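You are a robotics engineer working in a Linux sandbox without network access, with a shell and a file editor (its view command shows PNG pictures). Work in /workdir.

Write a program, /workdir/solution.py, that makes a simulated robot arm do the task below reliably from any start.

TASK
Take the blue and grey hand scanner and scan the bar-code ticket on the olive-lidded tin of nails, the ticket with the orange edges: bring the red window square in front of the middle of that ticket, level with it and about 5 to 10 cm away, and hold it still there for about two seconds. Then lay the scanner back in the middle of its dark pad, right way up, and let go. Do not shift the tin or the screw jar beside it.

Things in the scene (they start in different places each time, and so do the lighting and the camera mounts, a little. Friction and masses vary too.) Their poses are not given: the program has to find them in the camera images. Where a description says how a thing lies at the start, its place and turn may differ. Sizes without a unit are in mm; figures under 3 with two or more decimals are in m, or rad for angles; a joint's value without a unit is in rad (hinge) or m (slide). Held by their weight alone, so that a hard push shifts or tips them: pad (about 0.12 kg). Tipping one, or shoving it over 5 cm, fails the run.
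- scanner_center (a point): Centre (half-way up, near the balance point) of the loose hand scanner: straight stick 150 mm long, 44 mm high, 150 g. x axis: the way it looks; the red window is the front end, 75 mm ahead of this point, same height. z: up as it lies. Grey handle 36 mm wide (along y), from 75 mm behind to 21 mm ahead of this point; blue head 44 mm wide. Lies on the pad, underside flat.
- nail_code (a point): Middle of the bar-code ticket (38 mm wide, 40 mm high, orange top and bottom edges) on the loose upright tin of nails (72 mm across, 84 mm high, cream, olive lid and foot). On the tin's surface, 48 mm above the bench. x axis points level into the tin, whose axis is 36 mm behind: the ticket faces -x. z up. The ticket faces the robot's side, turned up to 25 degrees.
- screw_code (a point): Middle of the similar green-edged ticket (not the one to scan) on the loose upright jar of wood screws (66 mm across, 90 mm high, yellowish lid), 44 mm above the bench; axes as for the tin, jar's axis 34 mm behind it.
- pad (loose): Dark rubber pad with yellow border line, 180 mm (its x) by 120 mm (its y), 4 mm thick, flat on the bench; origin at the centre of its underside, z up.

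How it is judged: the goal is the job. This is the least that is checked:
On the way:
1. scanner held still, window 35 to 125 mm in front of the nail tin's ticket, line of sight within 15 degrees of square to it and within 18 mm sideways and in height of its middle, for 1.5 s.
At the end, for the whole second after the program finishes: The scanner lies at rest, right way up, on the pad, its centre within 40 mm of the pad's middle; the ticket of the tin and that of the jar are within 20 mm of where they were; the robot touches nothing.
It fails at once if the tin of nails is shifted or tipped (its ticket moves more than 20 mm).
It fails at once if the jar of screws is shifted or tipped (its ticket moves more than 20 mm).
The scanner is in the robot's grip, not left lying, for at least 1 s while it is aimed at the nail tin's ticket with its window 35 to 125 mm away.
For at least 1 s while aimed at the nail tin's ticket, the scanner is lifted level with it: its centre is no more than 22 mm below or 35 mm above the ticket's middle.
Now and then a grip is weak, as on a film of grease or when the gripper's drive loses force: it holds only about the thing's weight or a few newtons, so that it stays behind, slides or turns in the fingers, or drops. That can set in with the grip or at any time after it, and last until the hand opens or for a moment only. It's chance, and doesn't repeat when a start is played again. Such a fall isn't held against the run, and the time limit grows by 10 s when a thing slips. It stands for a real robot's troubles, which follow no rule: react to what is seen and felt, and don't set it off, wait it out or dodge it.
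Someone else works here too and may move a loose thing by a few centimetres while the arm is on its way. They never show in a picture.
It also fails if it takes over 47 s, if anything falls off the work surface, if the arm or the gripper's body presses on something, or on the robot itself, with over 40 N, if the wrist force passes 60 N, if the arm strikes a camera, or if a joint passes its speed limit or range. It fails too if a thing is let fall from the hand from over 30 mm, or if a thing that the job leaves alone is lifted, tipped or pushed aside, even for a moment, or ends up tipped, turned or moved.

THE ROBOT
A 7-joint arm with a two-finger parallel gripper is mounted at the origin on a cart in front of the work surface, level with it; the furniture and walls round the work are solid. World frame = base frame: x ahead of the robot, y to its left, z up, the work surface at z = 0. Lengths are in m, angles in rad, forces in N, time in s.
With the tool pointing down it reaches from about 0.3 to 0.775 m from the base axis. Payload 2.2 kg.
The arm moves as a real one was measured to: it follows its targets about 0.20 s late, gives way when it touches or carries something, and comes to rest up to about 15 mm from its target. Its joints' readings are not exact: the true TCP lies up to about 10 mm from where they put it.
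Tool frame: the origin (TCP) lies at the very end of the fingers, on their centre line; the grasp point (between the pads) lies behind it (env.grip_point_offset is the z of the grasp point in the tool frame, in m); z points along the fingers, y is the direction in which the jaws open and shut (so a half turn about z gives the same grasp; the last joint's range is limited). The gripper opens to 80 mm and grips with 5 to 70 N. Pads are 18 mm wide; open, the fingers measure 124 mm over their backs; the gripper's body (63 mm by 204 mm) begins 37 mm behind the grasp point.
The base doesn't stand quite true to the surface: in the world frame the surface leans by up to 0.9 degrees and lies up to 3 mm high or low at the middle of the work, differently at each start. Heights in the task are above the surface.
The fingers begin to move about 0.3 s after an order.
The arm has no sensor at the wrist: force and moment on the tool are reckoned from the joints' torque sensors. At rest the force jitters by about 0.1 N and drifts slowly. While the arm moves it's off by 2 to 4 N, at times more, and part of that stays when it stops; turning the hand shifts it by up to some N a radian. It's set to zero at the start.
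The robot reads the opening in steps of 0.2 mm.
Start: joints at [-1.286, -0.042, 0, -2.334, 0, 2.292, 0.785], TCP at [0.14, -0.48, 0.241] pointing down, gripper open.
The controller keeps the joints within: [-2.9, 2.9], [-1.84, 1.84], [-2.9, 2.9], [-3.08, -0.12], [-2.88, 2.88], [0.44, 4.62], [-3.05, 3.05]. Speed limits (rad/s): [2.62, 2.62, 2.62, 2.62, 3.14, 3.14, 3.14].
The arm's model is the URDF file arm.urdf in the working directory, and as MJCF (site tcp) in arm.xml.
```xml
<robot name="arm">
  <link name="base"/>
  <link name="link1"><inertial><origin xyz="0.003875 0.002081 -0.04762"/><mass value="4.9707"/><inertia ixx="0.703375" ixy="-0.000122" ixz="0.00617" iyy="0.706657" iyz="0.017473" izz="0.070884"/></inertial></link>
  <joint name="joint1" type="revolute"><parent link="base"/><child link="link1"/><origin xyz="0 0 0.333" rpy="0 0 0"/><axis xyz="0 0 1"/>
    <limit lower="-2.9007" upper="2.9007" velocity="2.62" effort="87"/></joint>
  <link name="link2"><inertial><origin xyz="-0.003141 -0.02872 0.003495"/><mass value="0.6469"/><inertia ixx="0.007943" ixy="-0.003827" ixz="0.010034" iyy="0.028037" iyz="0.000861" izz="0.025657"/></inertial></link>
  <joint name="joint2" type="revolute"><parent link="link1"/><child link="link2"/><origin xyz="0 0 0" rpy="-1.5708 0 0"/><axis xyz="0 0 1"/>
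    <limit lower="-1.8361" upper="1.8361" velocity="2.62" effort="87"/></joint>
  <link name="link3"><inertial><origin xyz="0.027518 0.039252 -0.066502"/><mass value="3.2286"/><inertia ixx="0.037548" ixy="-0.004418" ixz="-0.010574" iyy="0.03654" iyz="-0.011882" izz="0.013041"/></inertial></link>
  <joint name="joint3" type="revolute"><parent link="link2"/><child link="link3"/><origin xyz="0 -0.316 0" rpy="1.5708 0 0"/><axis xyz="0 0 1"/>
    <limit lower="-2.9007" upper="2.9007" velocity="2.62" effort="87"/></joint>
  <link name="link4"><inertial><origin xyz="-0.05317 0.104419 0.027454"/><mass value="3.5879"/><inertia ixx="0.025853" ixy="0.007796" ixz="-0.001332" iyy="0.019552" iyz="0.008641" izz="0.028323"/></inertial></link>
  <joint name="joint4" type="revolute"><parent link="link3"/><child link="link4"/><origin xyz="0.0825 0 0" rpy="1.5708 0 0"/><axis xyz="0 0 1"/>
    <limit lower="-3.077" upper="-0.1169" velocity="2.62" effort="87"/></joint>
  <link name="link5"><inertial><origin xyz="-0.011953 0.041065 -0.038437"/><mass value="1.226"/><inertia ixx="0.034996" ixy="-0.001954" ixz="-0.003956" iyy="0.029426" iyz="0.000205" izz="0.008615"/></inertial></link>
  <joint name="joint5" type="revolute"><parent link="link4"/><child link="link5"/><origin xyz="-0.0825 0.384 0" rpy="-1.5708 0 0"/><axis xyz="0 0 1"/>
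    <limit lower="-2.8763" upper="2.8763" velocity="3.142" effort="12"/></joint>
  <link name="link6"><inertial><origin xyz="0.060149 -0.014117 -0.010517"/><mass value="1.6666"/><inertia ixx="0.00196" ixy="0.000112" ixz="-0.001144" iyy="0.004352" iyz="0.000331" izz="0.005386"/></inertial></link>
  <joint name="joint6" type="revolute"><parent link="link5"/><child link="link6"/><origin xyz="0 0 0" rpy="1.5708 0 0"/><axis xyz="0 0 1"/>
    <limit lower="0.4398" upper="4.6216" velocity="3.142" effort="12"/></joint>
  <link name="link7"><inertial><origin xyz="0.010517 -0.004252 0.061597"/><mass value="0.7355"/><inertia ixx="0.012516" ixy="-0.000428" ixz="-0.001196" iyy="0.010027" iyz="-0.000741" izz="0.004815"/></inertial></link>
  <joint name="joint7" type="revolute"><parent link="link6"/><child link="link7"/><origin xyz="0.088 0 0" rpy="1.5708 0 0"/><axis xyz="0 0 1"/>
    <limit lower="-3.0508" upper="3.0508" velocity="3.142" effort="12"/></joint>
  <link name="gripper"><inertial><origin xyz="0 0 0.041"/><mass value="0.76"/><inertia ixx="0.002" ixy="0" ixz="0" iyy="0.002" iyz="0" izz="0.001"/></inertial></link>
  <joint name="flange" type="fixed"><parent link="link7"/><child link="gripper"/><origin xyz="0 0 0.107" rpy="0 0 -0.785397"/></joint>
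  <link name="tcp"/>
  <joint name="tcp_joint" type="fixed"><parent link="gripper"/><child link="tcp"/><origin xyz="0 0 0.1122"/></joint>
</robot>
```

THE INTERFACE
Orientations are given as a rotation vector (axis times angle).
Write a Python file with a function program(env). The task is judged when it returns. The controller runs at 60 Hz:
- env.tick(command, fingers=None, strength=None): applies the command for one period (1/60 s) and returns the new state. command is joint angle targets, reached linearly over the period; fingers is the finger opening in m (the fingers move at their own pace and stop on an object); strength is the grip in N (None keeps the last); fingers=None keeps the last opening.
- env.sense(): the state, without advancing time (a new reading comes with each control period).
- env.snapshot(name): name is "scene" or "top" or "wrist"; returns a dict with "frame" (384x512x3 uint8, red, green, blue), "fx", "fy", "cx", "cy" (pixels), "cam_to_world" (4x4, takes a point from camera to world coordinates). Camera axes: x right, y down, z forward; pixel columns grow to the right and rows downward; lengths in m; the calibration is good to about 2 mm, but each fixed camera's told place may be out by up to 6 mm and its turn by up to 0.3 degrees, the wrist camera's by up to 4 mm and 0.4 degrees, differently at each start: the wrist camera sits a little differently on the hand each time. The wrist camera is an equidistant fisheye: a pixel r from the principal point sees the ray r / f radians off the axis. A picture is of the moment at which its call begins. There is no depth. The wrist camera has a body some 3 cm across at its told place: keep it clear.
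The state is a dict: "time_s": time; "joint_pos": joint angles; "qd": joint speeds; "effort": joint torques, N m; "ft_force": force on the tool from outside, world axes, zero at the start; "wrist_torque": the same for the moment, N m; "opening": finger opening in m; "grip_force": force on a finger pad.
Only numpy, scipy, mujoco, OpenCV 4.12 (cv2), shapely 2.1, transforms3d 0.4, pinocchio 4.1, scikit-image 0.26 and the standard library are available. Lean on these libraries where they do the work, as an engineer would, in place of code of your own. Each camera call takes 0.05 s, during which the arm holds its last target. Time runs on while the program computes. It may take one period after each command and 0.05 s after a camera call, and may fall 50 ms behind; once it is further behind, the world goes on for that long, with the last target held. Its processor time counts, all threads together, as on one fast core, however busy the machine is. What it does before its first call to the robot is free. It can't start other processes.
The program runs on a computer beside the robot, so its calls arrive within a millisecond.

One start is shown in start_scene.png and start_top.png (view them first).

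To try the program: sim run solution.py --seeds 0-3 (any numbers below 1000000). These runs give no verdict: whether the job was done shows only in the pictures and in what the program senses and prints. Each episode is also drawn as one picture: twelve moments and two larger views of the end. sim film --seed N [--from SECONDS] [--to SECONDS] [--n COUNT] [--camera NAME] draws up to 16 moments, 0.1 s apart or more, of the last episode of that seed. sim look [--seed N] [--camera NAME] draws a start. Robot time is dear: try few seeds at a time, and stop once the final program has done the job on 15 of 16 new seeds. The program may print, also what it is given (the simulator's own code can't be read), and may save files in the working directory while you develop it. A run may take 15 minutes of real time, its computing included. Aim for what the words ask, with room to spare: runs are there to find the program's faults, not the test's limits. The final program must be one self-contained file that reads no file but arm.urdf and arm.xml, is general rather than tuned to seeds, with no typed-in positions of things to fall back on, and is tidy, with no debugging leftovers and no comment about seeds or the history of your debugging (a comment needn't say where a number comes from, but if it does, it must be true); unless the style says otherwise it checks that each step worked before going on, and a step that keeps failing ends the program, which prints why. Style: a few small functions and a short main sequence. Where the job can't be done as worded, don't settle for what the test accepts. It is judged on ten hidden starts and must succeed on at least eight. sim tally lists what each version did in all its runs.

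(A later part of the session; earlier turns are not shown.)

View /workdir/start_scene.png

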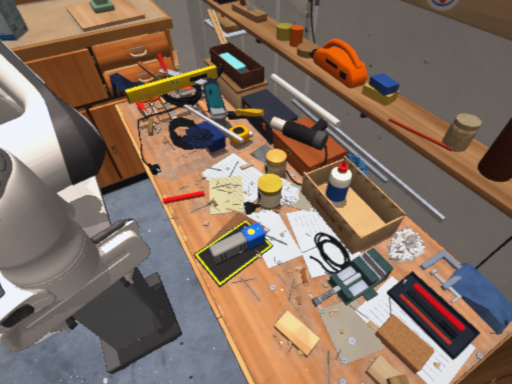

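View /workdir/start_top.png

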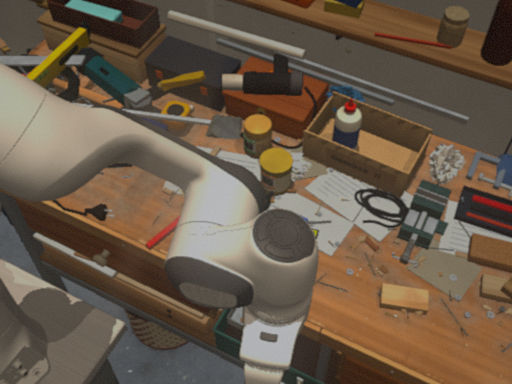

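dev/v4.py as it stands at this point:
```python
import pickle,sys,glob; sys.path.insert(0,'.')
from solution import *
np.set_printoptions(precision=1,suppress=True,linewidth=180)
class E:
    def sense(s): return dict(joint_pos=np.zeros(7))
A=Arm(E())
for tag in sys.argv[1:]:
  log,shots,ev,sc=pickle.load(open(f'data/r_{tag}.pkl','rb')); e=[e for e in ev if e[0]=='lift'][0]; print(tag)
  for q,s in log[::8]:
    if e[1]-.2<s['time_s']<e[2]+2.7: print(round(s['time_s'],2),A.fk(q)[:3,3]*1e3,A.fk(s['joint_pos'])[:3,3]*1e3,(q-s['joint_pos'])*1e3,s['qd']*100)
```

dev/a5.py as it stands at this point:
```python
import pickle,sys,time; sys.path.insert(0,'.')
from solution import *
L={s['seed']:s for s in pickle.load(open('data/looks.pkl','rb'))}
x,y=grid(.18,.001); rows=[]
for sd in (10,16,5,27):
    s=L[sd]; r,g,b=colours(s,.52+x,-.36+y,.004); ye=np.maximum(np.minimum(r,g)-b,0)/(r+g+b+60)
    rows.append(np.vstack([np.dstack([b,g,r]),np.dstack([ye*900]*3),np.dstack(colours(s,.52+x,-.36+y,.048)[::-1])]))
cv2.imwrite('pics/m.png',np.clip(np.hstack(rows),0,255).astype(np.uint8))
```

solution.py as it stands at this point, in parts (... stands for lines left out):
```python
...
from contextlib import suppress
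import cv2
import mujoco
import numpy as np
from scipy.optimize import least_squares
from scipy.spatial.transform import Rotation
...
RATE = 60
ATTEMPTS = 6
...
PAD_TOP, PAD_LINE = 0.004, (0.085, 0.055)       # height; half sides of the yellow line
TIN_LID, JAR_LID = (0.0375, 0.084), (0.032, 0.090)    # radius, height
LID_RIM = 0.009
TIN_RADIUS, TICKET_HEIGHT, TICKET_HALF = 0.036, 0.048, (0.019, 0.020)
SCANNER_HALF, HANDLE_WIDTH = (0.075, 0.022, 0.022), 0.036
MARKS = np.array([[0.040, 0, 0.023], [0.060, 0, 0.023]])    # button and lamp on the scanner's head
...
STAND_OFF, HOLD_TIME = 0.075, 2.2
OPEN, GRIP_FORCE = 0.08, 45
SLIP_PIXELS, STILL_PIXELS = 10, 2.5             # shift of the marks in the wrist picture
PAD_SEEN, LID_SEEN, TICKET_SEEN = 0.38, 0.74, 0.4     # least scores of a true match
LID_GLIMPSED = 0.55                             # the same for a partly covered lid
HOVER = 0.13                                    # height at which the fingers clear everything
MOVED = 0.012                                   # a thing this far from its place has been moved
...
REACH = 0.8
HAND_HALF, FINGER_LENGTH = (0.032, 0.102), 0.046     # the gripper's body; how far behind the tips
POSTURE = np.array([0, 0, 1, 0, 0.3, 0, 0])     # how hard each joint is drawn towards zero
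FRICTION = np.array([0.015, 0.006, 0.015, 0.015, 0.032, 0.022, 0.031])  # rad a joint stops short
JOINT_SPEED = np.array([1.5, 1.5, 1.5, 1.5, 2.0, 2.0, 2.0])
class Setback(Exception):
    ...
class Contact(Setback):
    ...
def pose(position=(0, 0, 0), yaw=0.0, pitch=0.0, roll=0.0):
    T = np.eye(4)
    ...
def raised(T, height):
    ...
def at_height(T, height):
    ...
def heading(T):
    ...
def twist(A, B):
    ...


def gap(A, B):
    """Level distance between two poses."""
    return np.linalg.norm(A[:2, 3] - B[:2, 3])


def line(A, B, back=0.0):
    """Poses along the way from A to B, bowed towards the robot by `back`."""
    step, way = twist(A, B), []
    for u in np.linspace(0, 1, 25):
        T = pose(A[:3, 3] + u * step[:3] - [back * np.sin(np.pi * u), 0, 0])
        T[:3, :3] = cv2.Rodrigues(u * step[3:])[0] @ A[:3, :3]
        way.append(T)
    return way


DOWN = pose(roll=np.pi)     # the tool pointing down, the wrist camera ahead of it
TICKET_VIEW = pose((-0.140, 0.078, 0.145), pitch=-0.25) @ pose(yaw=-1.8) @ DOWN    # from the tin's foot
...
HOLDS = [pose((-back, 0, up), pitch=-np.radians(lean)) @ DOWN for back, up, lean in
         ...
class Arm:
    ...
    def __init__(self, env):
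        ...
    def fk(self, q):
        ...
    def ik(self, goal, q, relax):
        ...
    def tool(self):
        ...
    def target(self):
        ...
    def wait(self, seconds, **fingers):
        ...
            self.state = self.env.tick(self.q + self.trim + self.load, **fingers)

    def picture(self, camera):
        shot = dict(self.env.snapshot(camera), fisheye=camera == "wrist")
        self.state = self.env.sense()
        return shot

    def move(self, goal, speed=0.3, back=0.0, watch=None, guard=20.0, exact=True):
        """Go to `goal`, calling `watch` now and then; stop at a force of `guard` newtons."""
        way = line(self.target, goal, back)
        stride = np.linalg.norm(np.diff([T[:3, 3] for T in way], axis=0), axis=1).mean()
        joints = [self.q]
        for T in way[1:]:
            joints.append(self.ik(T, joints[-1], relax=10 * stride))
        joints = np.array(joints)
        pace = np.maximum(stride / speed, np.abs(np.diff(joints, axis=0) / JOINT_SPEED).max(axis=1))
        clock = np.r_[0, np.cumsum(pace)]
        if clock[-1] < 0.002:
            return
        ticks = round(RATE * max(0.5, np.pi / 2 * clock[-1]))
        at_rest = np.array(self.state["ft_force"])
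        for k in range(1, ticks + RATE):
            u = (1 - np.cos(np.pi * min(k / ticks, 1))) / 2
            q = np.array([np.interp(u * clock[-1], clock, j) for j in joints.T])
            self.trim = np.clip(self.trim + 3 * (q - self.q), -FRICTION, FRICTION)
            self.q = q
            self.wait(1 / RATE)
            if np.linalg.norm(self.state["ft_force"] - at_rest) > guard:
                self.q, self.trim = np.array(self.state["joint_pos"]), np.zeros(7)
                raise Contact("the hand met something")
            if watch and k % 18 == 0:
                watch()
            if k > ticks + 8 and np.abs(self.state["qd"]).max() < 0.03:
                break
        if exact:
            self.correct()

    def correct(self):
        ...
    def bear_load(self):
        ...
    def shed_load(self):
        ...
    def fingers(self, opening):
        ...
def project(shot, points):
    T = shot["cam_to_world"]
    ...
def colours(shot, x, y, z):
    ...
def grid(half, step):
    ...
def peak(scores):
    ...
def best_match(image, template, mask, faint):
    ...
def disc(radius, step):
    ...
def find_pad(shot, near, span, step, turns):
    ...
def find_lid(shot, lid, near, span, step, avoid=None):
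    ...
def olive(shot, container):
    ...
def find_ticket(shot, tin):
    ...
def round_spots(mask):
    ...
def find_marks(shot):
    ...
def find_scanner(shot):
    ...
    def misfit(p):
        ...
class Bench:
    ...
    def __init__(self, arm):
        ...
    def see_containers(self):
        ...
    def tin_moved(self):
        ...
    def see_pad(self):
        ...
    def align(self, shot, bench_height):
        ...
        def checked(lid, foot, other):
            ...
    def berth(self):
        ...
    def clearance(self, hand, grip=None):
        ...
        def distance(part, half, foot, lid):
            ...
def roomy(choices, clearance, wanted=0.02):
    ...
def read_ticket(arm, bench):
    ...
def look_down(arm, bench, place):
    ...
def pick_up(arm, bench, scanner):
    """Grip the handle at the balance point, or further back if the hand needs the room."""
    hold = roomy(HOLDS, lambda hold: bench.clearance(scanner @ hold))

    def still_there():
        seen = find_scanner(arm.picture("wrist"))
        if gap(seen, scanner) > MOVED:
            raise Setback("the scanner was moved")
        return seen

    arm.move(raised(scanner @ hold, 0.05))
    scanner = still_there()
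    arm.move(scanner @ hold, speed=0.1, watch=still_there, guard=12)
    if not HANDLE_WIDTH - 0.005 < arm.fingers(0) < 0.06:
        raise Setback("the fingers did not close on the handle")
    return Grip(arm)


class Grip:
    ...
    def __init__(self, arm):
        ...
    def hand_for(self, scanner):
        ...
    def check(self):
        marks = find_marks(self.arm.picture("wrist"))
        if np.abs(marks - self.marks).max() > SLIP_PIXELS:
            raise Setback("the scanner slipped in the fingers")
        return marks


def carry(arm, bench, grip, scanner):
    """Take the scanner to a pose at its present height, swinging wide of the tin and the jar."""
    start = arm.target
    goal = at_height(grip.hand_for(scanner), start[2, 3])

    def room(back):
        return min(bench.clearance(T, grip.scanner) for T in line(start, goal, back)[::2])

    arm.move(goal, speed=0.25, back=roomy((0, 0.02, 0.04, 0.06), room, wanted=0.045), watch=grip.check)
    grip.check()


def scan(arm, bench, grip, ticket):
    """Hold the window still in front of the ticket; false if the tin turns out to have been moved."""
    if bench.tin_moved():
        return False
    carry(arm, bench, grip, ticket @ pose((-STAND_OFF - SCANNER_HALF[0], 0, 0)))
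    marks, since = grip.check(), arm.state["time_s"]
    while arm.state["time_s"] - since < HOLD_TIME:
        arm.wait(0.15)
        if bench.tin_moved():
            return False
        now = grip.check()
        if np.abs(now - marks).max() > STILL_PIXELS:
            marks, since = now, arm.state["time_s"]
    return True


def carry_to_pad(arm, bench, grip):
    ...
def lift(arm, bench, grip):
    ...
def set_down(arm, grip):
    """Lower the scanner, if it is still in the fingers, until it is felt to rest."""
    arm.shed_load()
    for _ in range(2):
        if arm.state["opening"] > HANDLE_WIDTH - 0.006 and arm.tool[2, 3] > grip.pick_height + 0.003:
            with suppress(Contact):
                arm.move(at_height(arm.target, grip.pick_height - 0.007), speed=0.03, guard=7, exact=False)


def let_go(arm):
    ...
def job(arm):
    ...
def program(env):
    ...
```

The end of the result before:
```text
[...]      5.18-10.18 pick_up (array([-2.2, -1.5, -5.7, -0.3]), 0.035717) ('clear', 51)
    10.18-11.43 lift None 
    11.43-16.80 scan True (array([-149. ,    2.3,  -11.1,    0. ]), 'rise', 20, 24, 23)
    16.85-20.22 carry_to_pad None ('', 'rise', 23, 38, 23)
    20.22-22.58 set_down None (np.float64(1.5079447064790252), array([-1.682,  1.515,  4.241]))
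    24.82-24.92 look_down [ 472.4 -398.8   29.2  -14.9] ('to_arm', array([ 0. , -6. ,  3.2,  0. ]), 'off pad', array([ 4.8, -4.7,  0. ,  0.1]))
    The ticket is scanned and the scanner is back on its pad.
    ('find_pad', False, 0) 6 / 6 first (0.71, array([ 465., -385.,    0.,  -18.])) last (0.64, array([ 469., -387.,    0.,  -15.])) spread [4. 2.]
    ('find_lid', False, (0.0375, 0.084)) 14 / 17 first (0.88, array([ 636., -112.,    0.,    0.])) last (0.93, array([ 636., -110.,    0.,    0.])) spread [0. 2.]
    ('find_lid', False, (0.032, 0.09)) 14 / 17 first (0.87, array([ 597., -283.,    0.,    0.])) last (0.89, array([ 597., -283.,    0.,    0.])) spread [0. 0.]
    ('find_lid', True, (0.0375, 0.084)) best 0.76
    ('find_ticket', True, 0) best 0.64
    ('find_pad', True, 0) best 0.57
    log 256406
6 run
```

```bash
cd /workdir; python3 - <<'E'
s=open('solution.py').read()
def rep(a,b):
    global s
    assert a in s,a
    s=s.replace(a,b)
rep('''    arm.shed_load()
''','''    goal = at_height(arm.target, grip.pick_height - 0.007)
    arm.shed_load()
''')
rep("arm.move(at_height(arm.target, grip.pick_height - 0.007), speed=0.03,","arm.move(goal, speed=0.04,")
open('solution.py','w').write(s)
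E
cat > dev/v6.py <<'E'
import pickle,sys; sys.path.insert(0,'.')
from solution import *
ims=[]
for tag in sys.argv[1:]:
    log,shots,ev,sc=pickle.load(open(f'data/r_{tag}.pkl','rb')); _,ta,ticket,scn,_=[e for e in ev if e[0]=='aim'][-1]
    s=dict([s for s in shots if s[0]=='scene' and s[1]['time_s']<=ta][-1][2],fisheye=False)
    v=[x for x in sc[('find_lid',False,TIN_LID)] if x[0]<=ta+.05 and x[1]>.74][-1][2]; tin=pose((v[0]/1e3,v[1]/1e3,0),heading(ticket))
    ideal=tin@pose((-.036-.15,0,.048)); K=7; c=project(s,(tin@pose((-.085,0,.05)))[:3,3]).astype(int); o=c-[50,27]
    im=cv2.resize(s['frame'][o[1]:o[1]+54,o[0]:o[0]+100],None,fx=K,fy=K,interpolation=cv2.INTER_CUBIC).copy()
    def draw(T,P,col): cv2.polylines(im,[np.int32((project(s,np.array(P)@T[:3,:3].T+T[:3,3])-o+.5)*K)],True,col,1)
    for z in (.022,-.022): draw(ideal,[[.021,-.022,z],[.075,-.022,z],[.075,.022,z],[.021,.022,z]],(255,0,255))
    a=np.linspace(0,6.3,30); draw(ideal,np.c_[.04+.009*np.cos(a),.009*np.sin(a),0*a+.023],(255,0,0)); draw(tin,np.c_[.0375*np.cos(a),.0375*np.sin(a),0*a+.084],(255,0,255))
    a=np.linspace(-.52,.52,9); draw(tin,np.r_[np.c_[-.037*np.cos(a),.037*np.sin(a),0*a+.068],np.c_[-.037*np.cos(a),-.037*np.sin(a),0*a+.028]],(0,255,0))
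    w=dict([s for s in shots if s[0]=='wrist'][0][2],fisheye=True); wi=w['frame'].copy(); T=ticket@pose((.036,0,-.048))
    wi=cv2.resize(wi[:252,:180],None,fx=1.5,fy=1.5); P=np.r_[np.c_[-.037*np.cos(a),.037*np.sin(a),0*a+.068],np.c_[-.037*np.cos(a),-.037*np.sin(a),0*a+.028]]
    cv2.polylines(wi,[np.int32((project(w,P@T[:3,:3].T+T[:3,3])+.5)*1.5)],True,(0,255,0),1)
    ims.append(np.hstack([im,wi]))
cv2.imwrite('pics/m.png',np.vstack([np.hstack(ims[i:i+2]) for i in range(0,len(ims),2)])[...,::-1])
E
python3 dev/v6.py 260485 236055 241426 253914 267847 256406 270940 252796
```

View /workdir/pics/m.png

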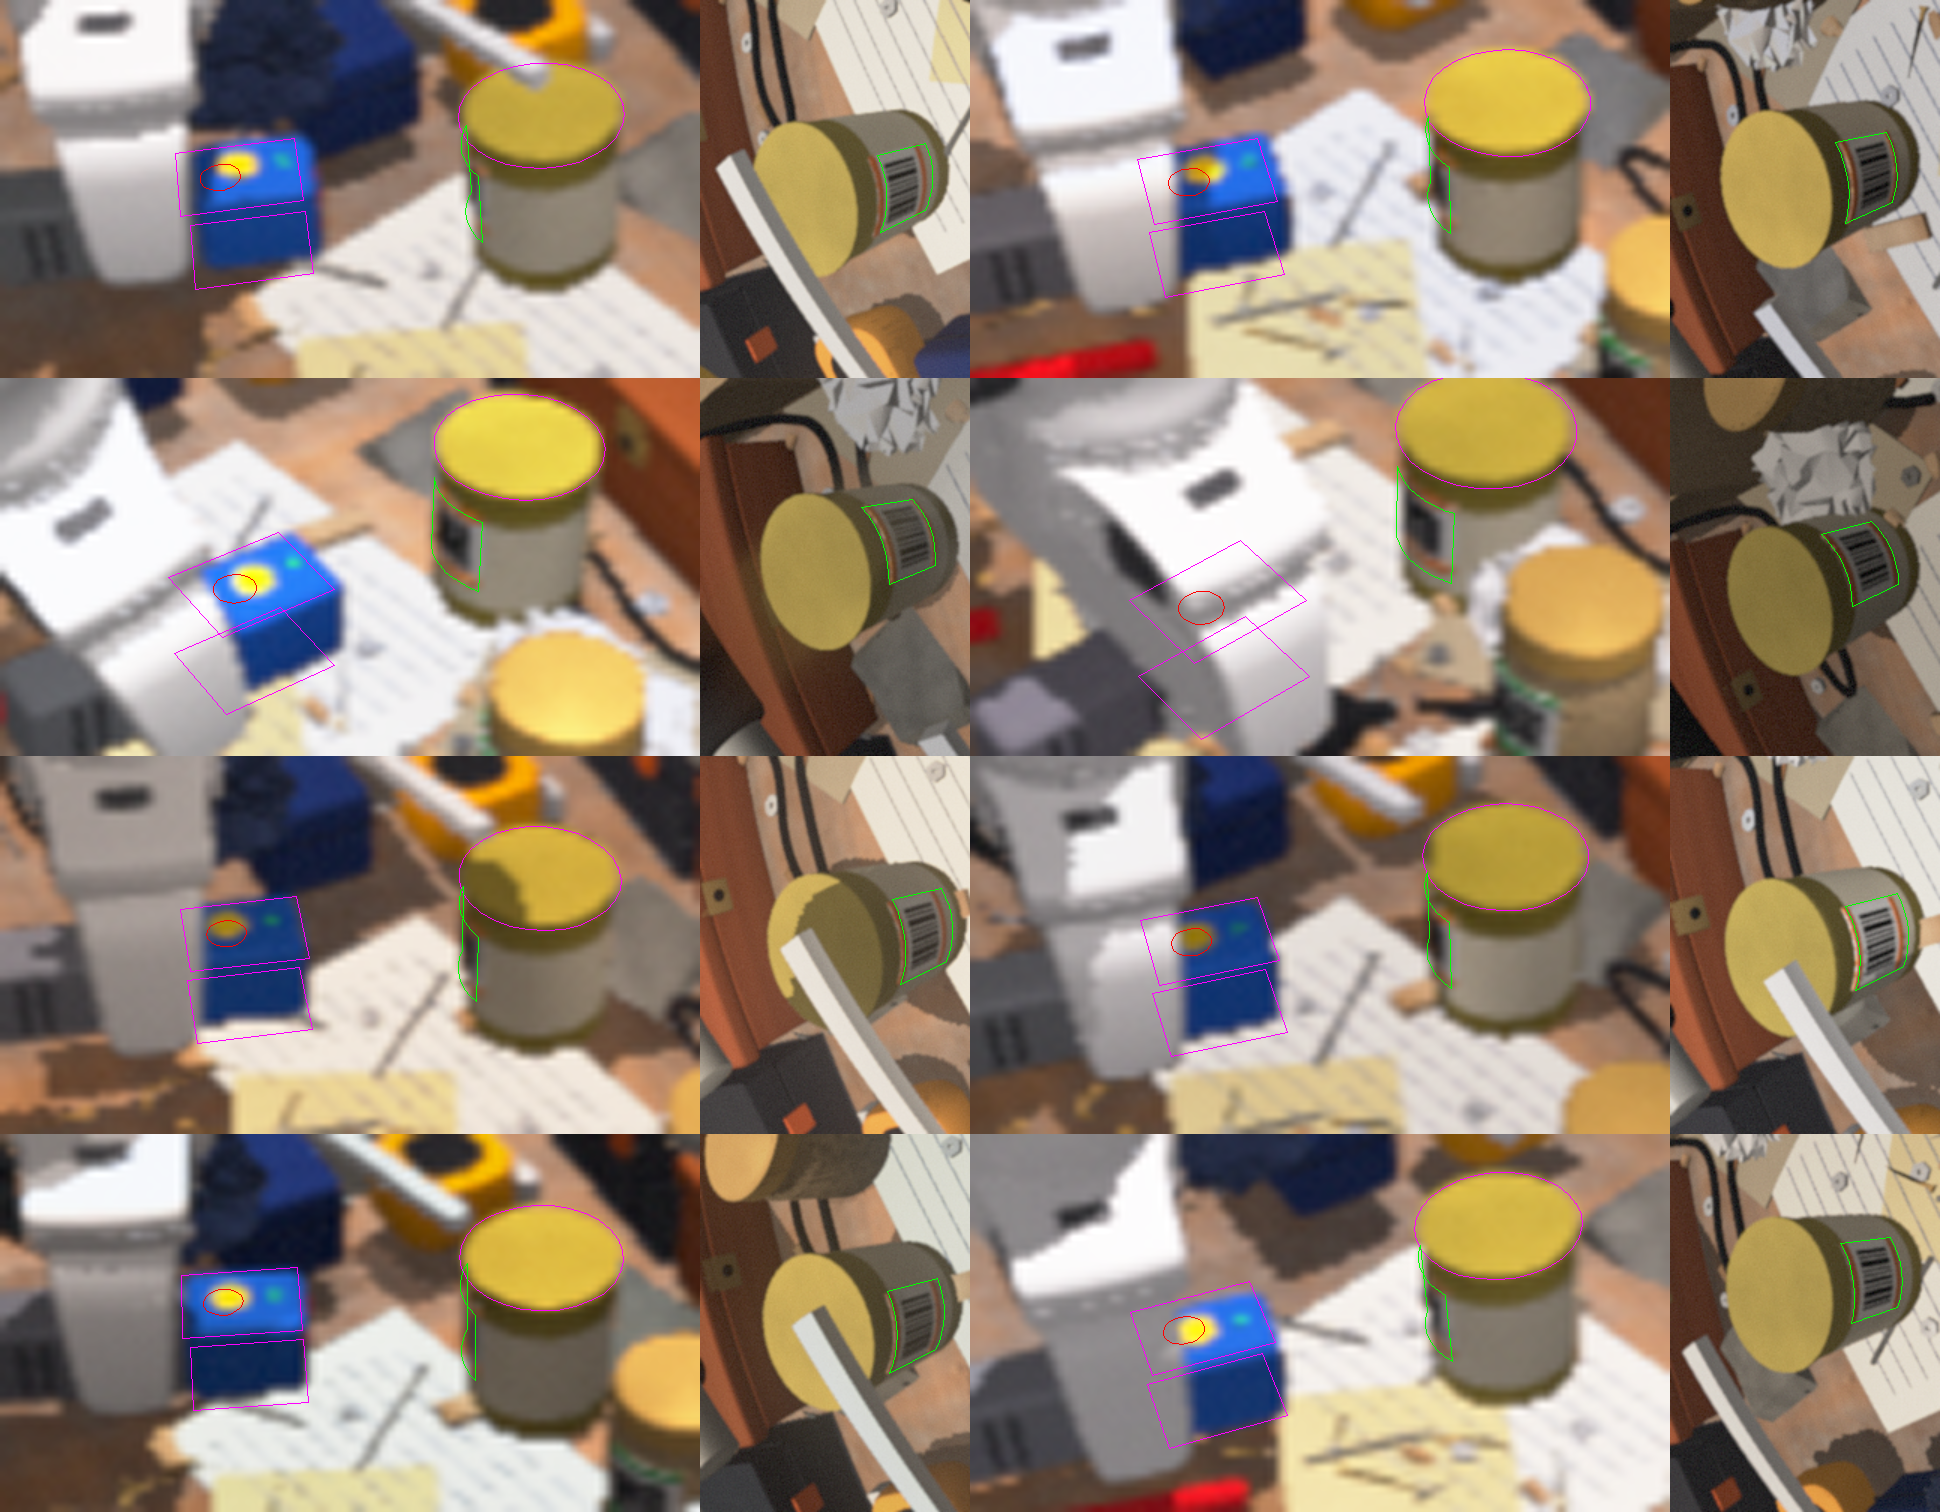

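```bash
cd /workdir; cat > dev/inject.py <<'E'

_p2 = program
def program(env):
    plan = {}
    st = {'t0': None}
    class E:
        def sense(s): return env.sense()
        def snapshot(s, n):
            d = env.snapshot(n)
            if not plan: plan.update({252796: dict(drop=14.6), 270940: dict(drop=12.7), 253914: dict(tin=12.0), 241426: dict(drop=16.8)}.get(int(d['cam_to_world'][0,3]*1e6), dict(none=1))); print(plan)
            return d
        def tick(s, q, **k):
            t = env.sense()['time_s']
            if 'drop' in plan:
                if st['t0'] is None and t > plan['drop']: st['t0'] = t; k['fingers'] = 0.040
                elif st['t0'] is not None and t > st['t0'] + 0.35: k['fingers'] = 0; plan['x'] = plan.pop('drop')
            return env.tick(q, **k)
    tm = Bench.tin_moved
    def fake(b):
        if env.sense()['time_s'] > plan.get('tin', 1e9): plan['x'] = plan.pop('tin'); b.tin_when_read = pose((0.03, 0, 0)) @ b.tin_when_read
        return tm(b)
    Bench.tin_moved = fake
    _p2(E())
E
cat solution.py dev/tail.py dev/inject.py > dev/injected.py; sim run dev/injected.py --seeds 100,102,201,202 | grep -v "^    ('find\|drawn\|force max"
```

```text
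seed 100: ran (41.98 s, 0.54 s of it while the program computed)
  peaks (forces smoothed over 0.04 s; joint_speed as a share of its limit): {'wrist_N': 11.73, 'joint_speed': 0.67}
  printed:
    {'drop': 12.7}
     0.38- 2.89 read_ticket [606.2 -83.6  56.  -20.1] 
     2.99- 5.33 look_down [ 503.2 -308.4   29.9   16.7] ('to_arm', array([ -4. , -10. ,   3.9,   0. ]), 'off pad', array([ 2.5,  3.3,  0. , 10.7]))
     5.38- 9.69 pick_up (array([-1.3, -1.4, -4.8,  0.6]), 0.035717) ('clear', 100)
     9.69-10.97 lift None 
    10.97-13.12 scan raised (array([-146.1,   -2.1,   -3.5,   -1.4]), 'rise', 21, 24, 24)
    Trying again: the scanner slipped in the fingers.
    13.18-14.03 set_down None (np.float64(24.060649931994334), array([-4.224,  2.496, 16.195]))
    14.03-16.38 let_go None 
    16.43-16.52 look_down [480.   -0.7  24.8 -21.3] ('to_arm', array([ -4. , -10. ,   3.9,   0. ]), 'off pad', array([ 13.6, 311.6,  -5.1, -27.3]))
    16.57-19.69 pick_up raised ('clear', 110)
    Trying again: the hand met something.
    19.69-21.34 let_go None 
    21.39-21.49 look_down [477.5  -5.8  15.4 -16.5] ('to_arm', array([ -4. , -10. ,   3.9,   0. ]), 'off pad', array([ 10.6, 306.7, -14.5, -22.5]))
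    21.54-24.48 pick_up raised ('clear', 110)
    Trying again: the hand met something.
    24.48-26.12 let_go None 
    26.18-26.27 look_down [477.6  -5.6  15.9 -16.7] ('to_arm', array([ -4. , -10. ,   3.9,   0. ]), 'off pad', array([ 10.7, 307. , -14. , -22.7]))
    26.32-29.29 pick_up raised ('clear', 111)
    Trying again: the hand met something.
    29.29-30.94 let_go None 
    30.99-31.09 look_down [477.7  -5.4  16.9 -16.7] ('to_arm', array([ -4. , -10. ,   3.9,   0. ]), 'off pad', array([ 10.9, 307.1, -13.1, -22.7]))
    31.14-34.12 pick_up raised ('clear', 110)
    Trying again: the hand met something.
    34.12-35.77 let_go None 
    35.83-35.92 look_down [478.   -5.   17.8 -17.1] ('to_arm', array([ -4. , -10. ,   3.9,   0. ]), 'off pad', array([ 11.2, 307.5, -12.1, -23.1]))
    35.98-38.96 pick_up raised ('clear', 110)
    Trying again: the hand met something.
    38.96-40.61 let_go None 
    Stopped: too many attempts have failed.
    log 270940
seed 102: ran (44.94 s, 0.54 s of it while the program computed)
  peaks (forces smoothed over 0.04 s; joint_speed as a share of its limit): {'wrist_N': 10.55, 'joint_speed': 0.66}
  printed:
    {'drop': 14.6}
     0.38- 2.74 read_ticket [ 548.4 -108.7   50.    -8.5] 
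     2.84- 5.33 look_down [ 494.1 -454.1   22.    21. ] ('to_arm', array([  4., -10.,  -4.,   0.]), 'off pad', array([ 2.8, 12.6,  0. ,  9. ]))
     5.38- 9.69 pick_up (array([-0.4, -1.7, -4.9,  0.4]), 0.035717) ('clear', 113)
     9.69-10.96 lift None 
    10.96-15.03 scan raised (array([-149.8,   -0.6,   -6.3,   -0.9]), 'rise', 18, 25, 22)
    Trying again: the scanner slipped in the fingers.
    15.07-15.84 set_down None (np.float64(22.604912954695465), array([-0.055, -0.192,  3.622]))
    15.84-17.84 let_go None 
    17.89-17.99 look_down [405.7 -90.6  20.5  -9.1] ('to_arm', array([  4., -10.,  -4.,   0.]), 'off pad', array([ -8.2, 386.5,  -1.5, -21.1]))
    18.04-21.31 pick_up raised ('clear', 100)
    Trying again: the hand met something.
    21.31-23.01 let_go None 
    23.06-23.16 look_down [405.5 -90.9  20.   -9.1] ('to_arm', array([  4., -10.,  -4.,   0.]), 'off pad', array([ -8.4, 386.3,  -2. , -21.1]))
    23.21-26.46 pick_up raised ('clear', 100)
    Trying again: the hand met something.
    26.46-28.16 let_go None 
    28.21-28.31 look_down [405.3 -90.9  19.6  -9.1] ('to_arm', array([  4., -10.,  -4.,   0.]), 'off pad', array([ -8.5, 386.3,  -2.5, -21.1]))
    28.36-31.61 pick_up raised ('clear', 100)
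    Trying again: the hand met something.
    31.61-33.29 let_go None 
    33.34-33.44 look_down [405.6 -90.7  20.2  -9.3] ('to_arm', array([  4., -10.,  -4.,   0.]), 'off pad', array([ -8.2, 386.4,  -1.8, -21.3]))
    33.49-36.76 pick_up raised ('clear', 99)
    Trying again: the hand met something.
    36.76-38.44 let_go None 
    38.49-38.59 look_down [405.4 -90.9  19.7  -9.1] ('to_arm', array([  4., -10.,  -4.,   0.]), 'off pad', array([ -8.5, 386.3,  -2.4, -21.1]))
    38.64-41.88 pick_up raised ('clear', 100)
    Trying again: the hand met something.
    41.88-43.58 let_go None 
    Stopped: too many attempts have failed.
    log 252796
seed 201: ran (36.92 s, 0.57 s of it while the program computed)
  peaks (forces smoothed over 0.04 s; joint_speed as a share of its limit): {'wrist_N': 4.3, 'joint_speed': 0.67}
  printed:
    {'drop': 16.8}
     0.37- 2.80 read_ticket [ 636.1 -170.1   52.     4.9] 
     2.90- 4.97 look_down [ 502.2 -441.1   22.6  -23.3] ('to_arm', array([  0. , -10. ,  -3.4,   0. ]), 'off pad', array([-15.4,   8.2,   0. ,  -8.3]))
     5.02- 9.20 pick_up (array([21.4, -2. ,  3.9,  0.5]), 0.035717) ('clear', 24)
     9.20-10.50 lift None 
    10.50-16.57 scan True (array([-149.3,    0.4,   -1.6,    0.1]), 'rise', 22, 26, 23)
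    16.62-17.42 carry_to_pad raised ('', 'rise', 23, 27, 27)
    Trying again: the scanner slipped in the fingers.
    17.42-19.12 set_down None (np.float64(-1.2235452960191184), array([-0.524,  0.693,  0.43 ]))
    19.12-21.62 let_go None 
    21.62-21.72 look_down [ 480.3 -182.1   22.5  -12.8] ('to_arm', array([  4. , -12. ,  -3.5,   0. ]), 'off pad', array([-108.5,  255.5,    0. ,    2.2]))
    21.77-25.90 pick_up (array([-3.5, -1.4, -5.4,  0.4]), 0.035717) ('clear', 80)
    25.90-27.73 lift None 
    27.73-31.02 carry_to_pad None ('', 'rise', 26, 47, 27)
    31.02-33.13 set_down None (np.float64(3.99226716778206), array([-0.647,  0.164,  4.458]))
    33.13-35.42 let_go None 
    35.42-35.52 look_down [ 519.4 -462.3   23.7  -25.8] ('to_arm', array([ 0. , -8. , -2.3,  0. ]), 'off pad', array([  6.6,  -7.9,   0. , -10.8]))
    The ticket is scanned and the scanner is back on its pad.
    log 241426
seed 202: ran (39.84 s, 0.78 s of it while the program computed)
  peaks (forces smoothed over 0.04 s; joint_speed as a share of its limit): {'wrist_N': 5.26, 'joint_speed': 0.64}
  printed:
    {'tin': 12.0}
     0.37- 2.58 read_ticket [ 609.5 -210.8   52.     9.3] 
     2.68- 4.78 look_down [ 424.6 -382.3   24.4   -6.3] ('to_arm', array([ 0. , -4. , -1.6,  0. ]), 'off pad', array([-4.4,  1.7,  0. , -6.3]))
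     4.83- 9.13 pick_up (array([-2.4, -2.6, -5.5,  0. ]), 0.035717) ('clear', 104)
     9.13-10.42 lift None 
    10.42-12.43 scan False (array([-151.5,   -1.3,   -4.2,   -0.3]), 'rise', 23, 26, 23)
    12.48-14.53 carry_to_pad None ('', 'rise', 23, 36, 23)
    14.53-16.12 set_down None (np.float64(0.32066953064004144), array([-3.07 ,  3.193,  4.59 ]))
    16.12-18.33 let_go None 
    The tin was moved: reading its ticket again.
    18.38-20.62 read_ticket [ 612.5 -211.    50.     9.6] 
    20.62-22.65 look_down [ 430.5 -389.7   25.7    0.2] ('to_arm', array([ 0. , -2. , -0.3,  0. ]), 'off pad', array([ 1.5, -5.7,  0. ,  0.2]))
    22.70-27.03 pick_up (array([-3.1, -2.7, -5.1,  0.5]), 0.035717) ('clear', 106)
    27.03-28.32 lift None 
    28.32-32.43 scan True (array([-151.6,   -1.5,   -2.5,   -0.3]), 'rise', 23, 25, 23)
    32.48-34.53 carry_to_pad None ('', 'rise', 22, 36, 22)
    34.53-36.08 set_down None (np.float64(0.2249362554929829), array([-5.814,  1.137,  8.829]))
    36.08-38.28 let_go None 
    38.28-38.38 look_down [ 430.6 -387.9   26.4    0.5] ('to_arm', array([ 0. , -2. ,  0.4,  0. ]), 'off pad', array([ 1.6, -3.9,  0. ,  0.5]))
    The ticket is scanned and the scanner is back on its pad.
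    log 253914
4 run
```

```bash
cd /workdir; cat > dev/v7.py <<'E'
import pickle,sys; sys.path.insert(0,'.')
from solution import *
np.set_printoptions(precision=1,suppress=True,linewidth=160)
class E:
    def sense(s): return dict(joint_pos=np.zeros(7))
A=Arm(E()); ims=[]
for tag in ('270940','252796'):
    log,shots,ev,sc=pickle.load(open(f'data/r_{tag}.pkl','rb'))
    W=[s for s in shots if s[0]=='wrist']; at=lambda t:min(W,key=lambda s:abs(s[1]['time_s']-t))[2]['frame']
    p=[e for e in ev if e[0]=='pick_up']; sd=[e for e in ev if e[0]=='set_down'][0]
    ims.append(np.hstack([at(sd[1]),at(p[1][1]),at(p[1][2])])); ims.append(np.hstack([at(p[2][1]),at(p[2][2]-.5),at(p[2][2])]))
    for q,s in log[::2]:
        if p[1][2]-.3<s['time_s']<p[1][2]+.1 or p[2][2]-.2<s['time_s']<p[2][2]+.05: print(round(s['time_s'],2),A.fk(s['joint_pos'])[:3,3]*1e3,s['ft_force'],s['wrist_torque']*100)
    print([(round(s['time_s'],1),round(s['opening']*1e3)) for q,s in log[::8] if sd[1]-.8<s['time_s']<sd[2]+.3])
cv2.imwrite('pics/m.png',np.vstack(ims)[...,::-1])
E
python3 dev/v7.py
```

View /workdir/pics/m.png

```text
19.46 [482.3  -2.6  45.6] [1.4 2.  1.3] [13.6 -3.6 -3.8]
19.49 [482.   -2.8  42.6] [-0.6  0.7  1.5] [ 5.8  8.3 -3.2]
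19.52 [481.6  -3.1  39.6] [1.1 1.  2.5] [ 3.8  5.2 -1.1]
19.56 [481.3  -3.3  36.8] [2.6 1.6 3.1] [ 5.1 -1.2  0.7]
19.59 [481.2  -3.5  34.2] [1.6 1.5 2. ] [ 8.   1.5 -2.5]
19.62 [481.1  -3.6  31.7] [1.9 3.  1.4] [15.2 -2.9 -5.7]
19.66 [481.   -3.7  29.3] [0.7 4.  1.5] [ 22.    2.4 -12.9]
19.69 [481.   -3.8  27. ] [-11.2   1.2  24.8] [224.3 101.5  15.9]
19.73 [482.4  -3.8  26.6] [0.5 2.3 8.8] [ 78.  -25.2   4.6]
19.76 [483.5  -3.8  26.6] [0.4 1.9 8. ] [ 69.4 -14.7   9.9]
19.79 [484.1  -3.8  26.7] [2.6 2.2 1.6] [ 27.7 -16.2  -6.8]
24.29 [481.4  -0.9  42.7] [-0.2  1.6  1. ] [14.5  4.1 -4.6]
24.32 [481.2  -1.5  40. ] [-0.   1.6  0.9] [12.   2.7 -4.7]
24.41 [480.7  -3.2  32.6] [ 2.6  0.5 -0.9] [  8.  -15.1   3. ]
24.44 [480.6  -3.8  29.8] [3.2 1.  0.4] [  8.6 -12.6   1.6]
24.48 [480.4  -4.3  27.2] [-7.9  2.5 20.5] [246.6  77.2  37.4]
24.51 [481.9  -4.3  26.7] [1.2 1.9 7.8] [ 80.8 -38.4   5.9]
[(12.6, 36), (12.7, 36), (12.9, 36), (13.0, 36), (13.2, 40), (13.4, 40), (13.5, 39), (13.6, 27), (13.8, 14), (13.9, 2), (14.0, 0), (14.2, 0), (14.3, 0)]
21.02 [408.7 -90.9  32.1] [-0.1  0.6  0.4] [6.  0.9 0.8]
21.06 [408.6 -90.9  29.6] [-0.1  1.  -0.3] [6.3 4.  3.2]
21.09 [408.6 -90.9  27.3] [ 1.1  1.  -1.3] [5.9 3.2 2.4]
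21.12 [408.6 -90.9  25.2] [1.  1.6 0.2] [7.6 1.1 3.9]
21.16 [408.7 -90.9  23.3] [0.4 2.1 0.2] [ 8.1 -0.9  5.2]
21.19 [408.8 -91.   21.7] [0.9 1.4 1.3] [ 7.4 -4.   3.3]
21.27 [409.1 -91.1  18.7] [-0.2  0.8 -0.1] [6.8 2.  1.9]
21.31 [409.3 -91.1  18.2] [-5.4  3.7 16. ] [ -2.3 155.8 -27.6]
21.34 [409.4 -91.1  18.4] [-5.9  2.9  8.1] [ 22.4 151.6 -27.4]
21.38 [409.4 -91.1  18.4] [-5.1  3.2  8.3] [ 16.1 132.1 -21.1]
26.29 [408.7 -91.   24.3] [-0.5 -0.4 -0.5] [ 5.2  3.8 -0.8]
26.32 [408.8 -91.   22.6] [-0.2  0.2 -1.1] [4.5 4.  1.3]
26.36 [408.9 -91.   21.1] [ 0.3 -0.3 -0.4] [ 3.8  1.9 -1.3]
26.44 [409.2 -91.1  18.4] [-0.3 -0.3  3.8] [-4.5 26.4 -6.2]
26.48 [409.4 -91.2  18.2] [-5.   2.  13.7] [ 10.2 143.1 -28.1]
26.51 [409.5 -91.2  18.4] [-4.9  1.1  9.2] [ 13.6 139.1 -27.9]
[(14.3, 36), (14.4, 36), (14.7, 36), (14.9, 36), (15.2, 40), (15.3, 40), (15.4, 37), (15.6, 36), (15.7, 36), (15.8, 36), (16.0, 36), (16.1, 36)]
```

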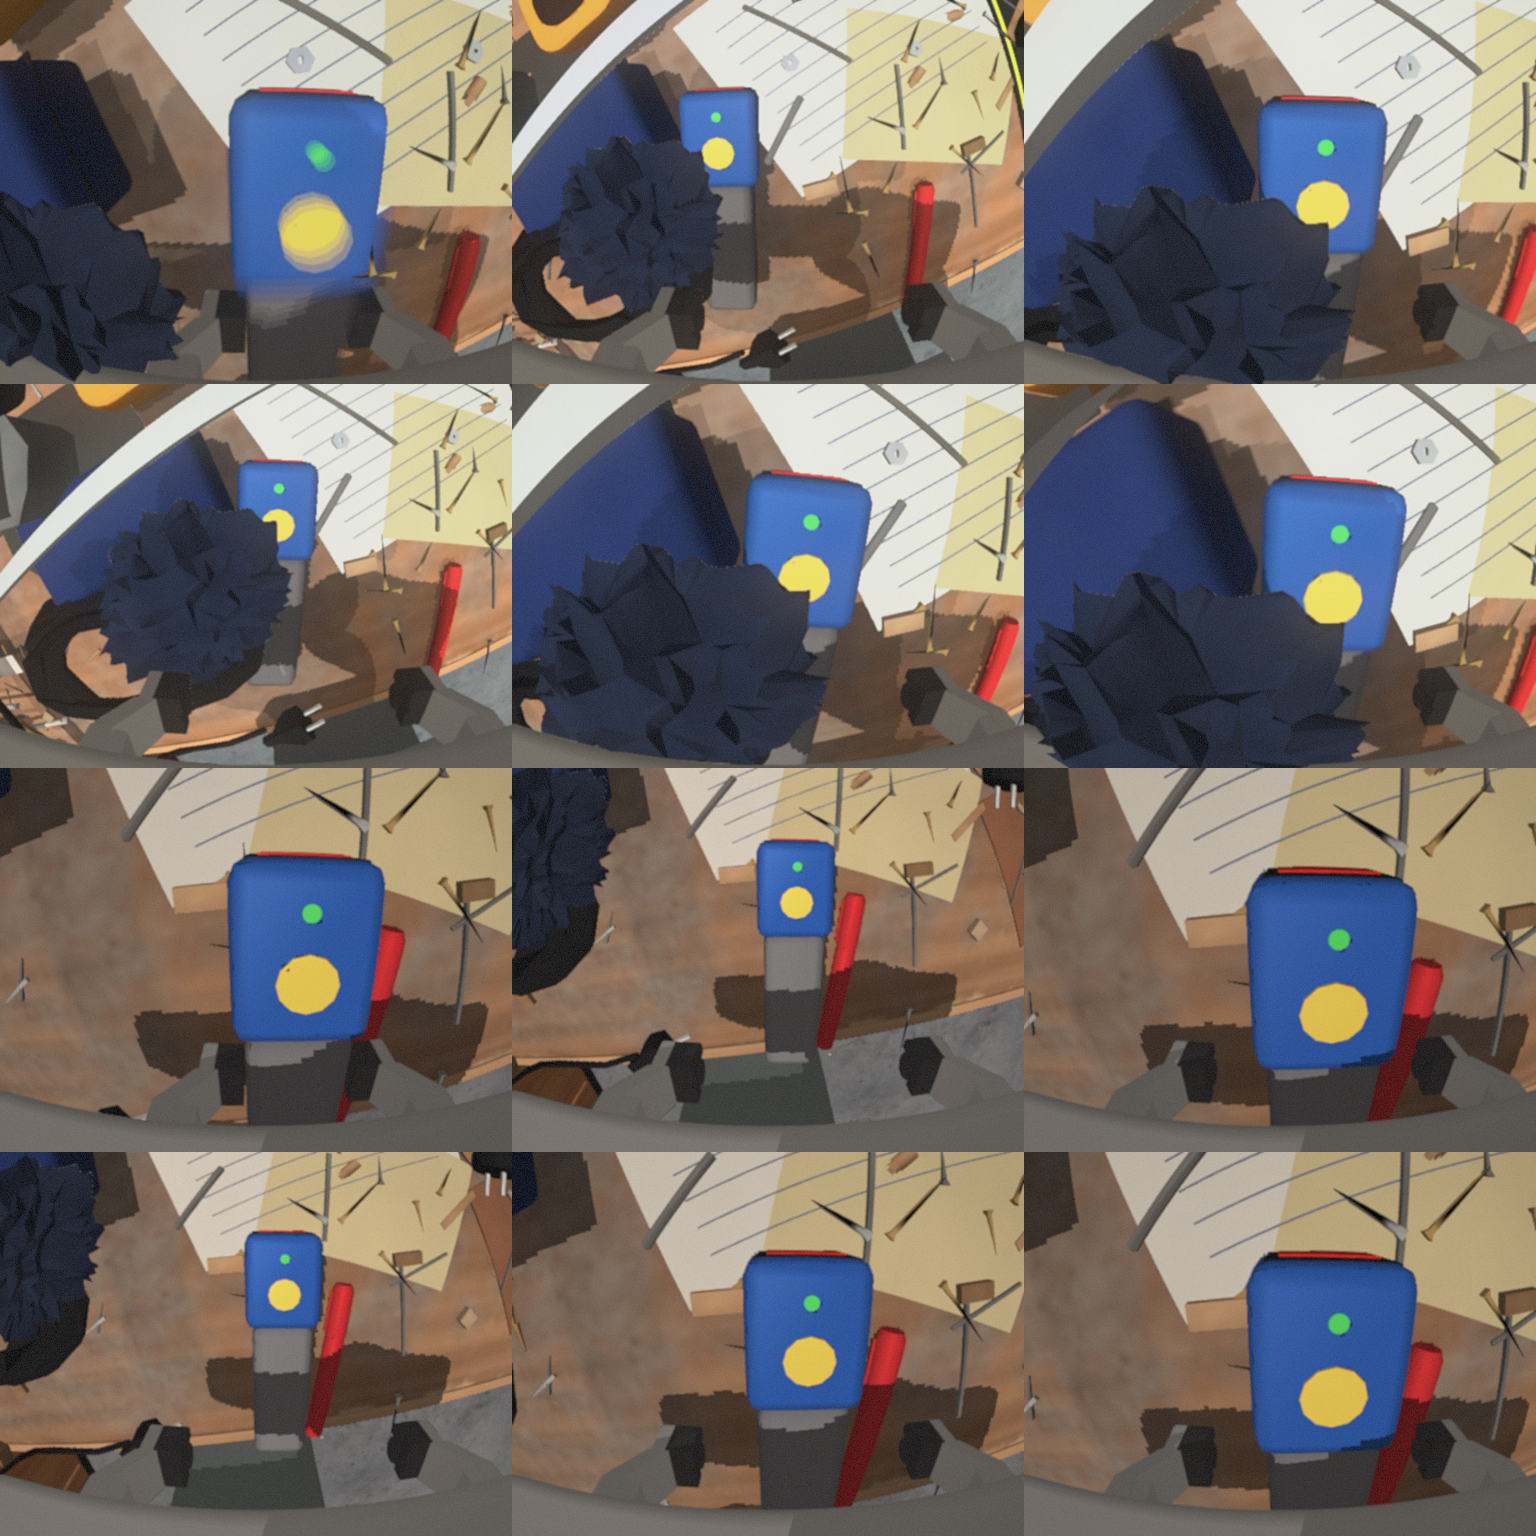

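```bash
cd /workdir; python3 - <<'E'
s=open('solution.py').read()
def rep(a,b):
    global s
    assert a in s,a
    s=s.replace(a,b)
rep('''def line(A, B, back=0.0):
    """Poses along the way from A to B, bowed towards the robot by `back`."""''','''def line(A, B, bow):
    """Poses along the way from A to B, whose middle lies the vector `bow` off the straight line."""''')
rep("u * step[:3] - [back * np.sin(np.pi * u), 0, 0])","u * step[:3] + np.sin(np.pi * u) * np.array(bow))")
rep("speed=0.3, back=0.0,","speed=0.3, bow=(0, 0, 0),")
rep("line(self.target, goal, back)","line(self.target, goal, bow)")
rep('''    arm.move(scanner @ hold, speed=0.1, watch=still_there, guard=12)
''','''    try:
        arm.move(scanner @ hold, speed=0.08, watch=still_there, guard=12)
    except Contact:     # something stands beside the scanner: grip higher, if that is low enough
        if arm.tool[2, 3] > scanner[2, 3] + SCANNER_HALF[2] - 0.009:
            raise
        arm.move(raised(arm.target, 0.003), exact=False)
''')
a=s.index("def carry("); b=s.index("def scan(")
s=s[:a]+'''def carry(arm, bench, grip, scanner, arch=0.0):
    """Take the scanner to a pose at its present height, swinging wide of the tin and the jar."""
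    start = arm.target
    goal = at_height(grip.hand_for(scanner), start[2, 3])

    def room(bow):
        return min(bench.clearance(T, grip.scanner) for T in line(start, goal, bow)[::2])

    bows = [(-back, 0, arch) for back in (0, 0.02, 0.04, 0.06)]
    arm.move(goal, speed=0.25, bow=roomy(bows, room, wanted=0.045), watch=grip.check)
    grip.check()


'''+s[b:]
rep("ticket @ pose((-STAND_OFF - SCANNER_HALF[0], 0, 0)))","ticket @ pose((-STAND_OFF - SCANNER_HALF[0], 0, 0)), arch=0.01)")
open('solution.py','w').write(s)
E
sed -i "s/253914: dict(tin=12.0)/236055: dict(drop=12.4)/; s/241426: dict(drop=16.8)/267847: dict(drop=12.8)/; s/drop=14.6/drop=14.8/;s/drop=12.7/drop=12.8/" dev/inject.py
cat solution.py dev/tail.py dev/inject.py > dev/injected.py; sim run dev/injected.py --seeds 100,102,200,203 | grep -v "^    ('find\|drawn\|force max"
```

```text
seed 100: ran (35.64 s, 0.56 s of it while the program computed)
  peaks (forces smoothed over 0.04 s; joint_speed as a share of its limit): {'wrist_N': 8.98, 'joint_speed': 0.67}
  printed:
    {'drop': 12.8}
     0.37- 2.88 read_ticket [604.2 -83.6  58.  -20.1] 
     2.98- 5.32 look_down [ 503.1 -308.4   29.8   16.7] ('to_arm', array([ -4. , -10. ,   3.8,   0. ]), 'off pad', array([ 2.5,  3.3,  0. , 10.7]))
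     5.37- 9.88 pick_up (array([-1.2, -1.4, -5.4,  0.2]), 0.035717) ('clear', 100)
     9.88-11.15 lift None 
    11.15-13.30 scan raised (array([-150. ,   -4. ,   -5.5,   -1.3]), 'rise', 23, 31, 24)
    Trying again: the scanner slipped in the fingers.
    13.35-14.18 set_down None (np.float64(24.65913360959532), array([-2.803,  2.322, 13.654]))
    14.18-16.53 let_go None 
    16.58-16.68 look_down [445.7 -72.6  24.9 -23. ] ('to_arm', array([ -4. , -10. ,   3.8,   0. ]), 'off pad', array([-28. , 243.7,  -4.9, -29. ]))
    16.73-21.12 pick_up (array([-3.8, -1. , -5.5,  0.7]), 0.035717) ('clear', 116)
    21.12-22.53 lift None 
    22.53-26.18 scan True (array([-149.3,    1. ,   -9.9,   -0.1]), 'rise', 24, 44, 24)
    26.23-29.60 carry_to_pad None ('', 'rise', 24, 44, 26)
    29.60-31.90 set_down None (np.float64(5.345646025298828), array([2.439, 2.567, 6.963]))
    31.90-34.15 let_go None 
    34.15-34.25 look_down [ 503.2 -316.8   29.     7. ] ('to_arm', array([ -4., -10.,   3.,   0.]), 'off pad', array([ 1.7, -5. ,  0. ,  1. ]))
    The ticket is scanned and the scanner is back on its pad.
    log 270940
seed 102: ran (40.07 s, 0.62 s of it while the program computed)
  peaks (forces smoothed over 0.04 s; joint_speed as a share of its limit): {'wrist_N': 18.05, 'joint_speed': 0.66}
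  printed:
    {'drop': 14.8}
     0.37- 2.73 read_ticket [ 548.4 -108.7   50.    -8.5] 
     2.83- 5.32 look_down [ 494.1 -454.1   22.    21. ] ('to_arm', array([  4., -10.,  -4.,   0.]), 'off pad', array([ 2.8, 12.6,  0. ,  9. ]))
     5.37- 9.88 pick_up (array([-0.2, -1.8, -5.6,  0.4]), 0.035717) ('clear', 113)
     9.88-11.13 lift None 
    11.13-15.45 scan raised (array([-149.1,   -0.2,   -5.1,   -0.6]), 'rise', 21, 29, 23)
    Trying again: the scanner slipped in the fingers.
    15.50-16.22 set_down None (np.float64(23.318181392241318), array([-0.428,  1.198,  3.411]))
    16.22-18.22 let_go None 
    18.27-18.37 look_down [403.7 -90.2  20.   -8.6] ('to_arm', array([  4., -10.,  -4.,   0.]), 'off pad', array([-10. , 387.3,  -2. , -20.6]))
    18.42-24.08 pick_up (array([-7.6, -1.7, -1.1,  4.3]), 0.036278) ('clear', 102)
    24.08-25.62 lift None 
    25.62-29.63 scan True (array([-149.1,   -1.7,   -5.3,    0.6]), 'rise', 26, 38, 26)
    29.68-33.88 carry_to_pad None ('', 'rise', 24, 48, 27)
    33.88-36.35 set_down None (np.float64(2.956265764633273), array([2.495, 0.182, 6.239]))
    36.35-38.52 let_go None 
    38.52-38.62 look_down [ 496.5 -471.3   21.8   13.3] ('to_arm', array([  4. , -10. ,  -4.2,   0. ]), 'off pad', array([ 1.6, -4.7,  0. ,  1.3]))
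    The ticket is scanned and the scanner is back on its pad.
    log 252796
seed 200: ran (36.28 s, 0.57 s of it while the program computed)
  peaks (forces smoothed over 0.04 s; joint_speed as a share of its limit): {'wrist_N': 9.61, 'joint_speed': 0.65}
  printed:
    {'drop': 12.4}
     0.36- 2.73 read_ticket [ 586.8 -136.3   54.   -12.4] 
     2.83- 4.83 look_down [ 513.8 -400.8   31.1  -26.3] ('to_arm', array([  4. , -12. ,   5.1,   0. ]), 'off pad', array([ 9.5,  2.2,  0. , -8.3]))
     4.88- 9.39 pick_up (array([ 5.9, -1.6, -4.9,  0.6]), 0.035717) ('clear', 19)
     9.39-10.62 lift None 
    10.62-13.12 scan raised (array([-151.9,   13.7,   -2.3,    1.9]), 'rise', 22, 29, 22)
    Trying again: the scanner slipped in the fingers.
    13.18-13.22 set_down None (np.float64(22.545339568547263), array([-2.984, -2.276,  6.227]))
    13.22-15.57 let_go None 
    15.62-15.72 look_down [ 442.7 -100.7   23.9   -9.9] ('to_arm', array([  4. , -12. ,   5.1,   0. ]), 'off pad', array([-150.8,  265.8,   -7.2,    8.1]))
    15.78-21.54 pick_up (array([-6.1, -1.5, -3.6,  2. ]), 0.035904) ('clear', 104)
    21.54-22.99 lift None 
    22.99-26.54 scan True (array([-149.2,    0. ,   -6.5,    0.1]), 'rise', 26, 41, 26)
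    26.59-29.76 carry_to_pad None ('', 'rise', 26, 47, 26)
    29.76-32.52 set_down None (np.float64(7.1495239928667935), array([-0.545,  0.247,  5.428]))
    32.52-34.77 let_go None 
    34.77-34.88 look_down [ 507.4 -404.3   29.8  -16.6] ('to_arm', array([  2. , -12. ,   3.8,   0. ]), 'off pad', array([ 6.5, -2.4,  0. ,  1.4]))
    The ticket is scanned and the scanner is back on its pad.
    log 236055
seed 203: ran (35.5 s, 0.55 s of it while the program computed)
  peaks (forces smoothed over 0.04 s; joint_speed as a share of its limit): {'wrist_N': 7.47, 'joint_speed': 0.68}
  printed:
    {'drop': 12.8}
     0.36- 2.88 read_ticket [588.  -86.8  58.  -13.2] 
     2.98- 5.53 look_down [ 515.1 -460.    29.7    9.4] ('to_arm', array([ -8. , -10. ,   3.7,   0. ]), 'off pad', array([10.5, -4.7,  0. ,  0.4]))
     5.58-10.11 pick_up (array([-2.1, -0.5, -5.3,  0.4]), 0.035717) ('clear', 85)
    10.11-11.34 lift raised 
    Trying again: the scanner slipped in the fingers.
    11.34-13.21 set_down None (np.float64(2.5258087238140132), array([ 0.598, -0.624, -0.988]))
    13.21-15.29 let_go None 
    15.34-15.44 look_down [ 514.1 -459.2   28.5    8.4] ('to_arm', array([ -8. , -10. ,   2.5,   0. ]), 'off pad', array([ 9.6, -3.8,  0. , -0.6]))
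    15.49-19.07 pick_up (array([-2.5, -0.6, -5.4,  0.1]), 0.035904) ('clear', 84)
    19.07-20.31 lift None 
    20.31-25.91 scan True (array([-150.1,   -0. ,   -7.9,    0.3]), 'rise', 22, 29, 22)
    25.96-30.29 carry_to_pad None ('', 'rise', 21, 37, 22)
    30.29-31.81 set_down None (np.float64(0.0573503968150646), array([-3.151,  3.259,  8.651]))
    31.81-34.01 let_go None 
    34.01-34.11 look_down [ 505.9 -461.2   28.7   10.1] ('to_arm', array([ -8. , -10. ,   2.7,   0. ]), 'off pad', array([ 1.2, -4.4,  0. ,  1.1]))
    The ticket is scanned and the scanner is back on its pad.
    log 267847
4 run
```

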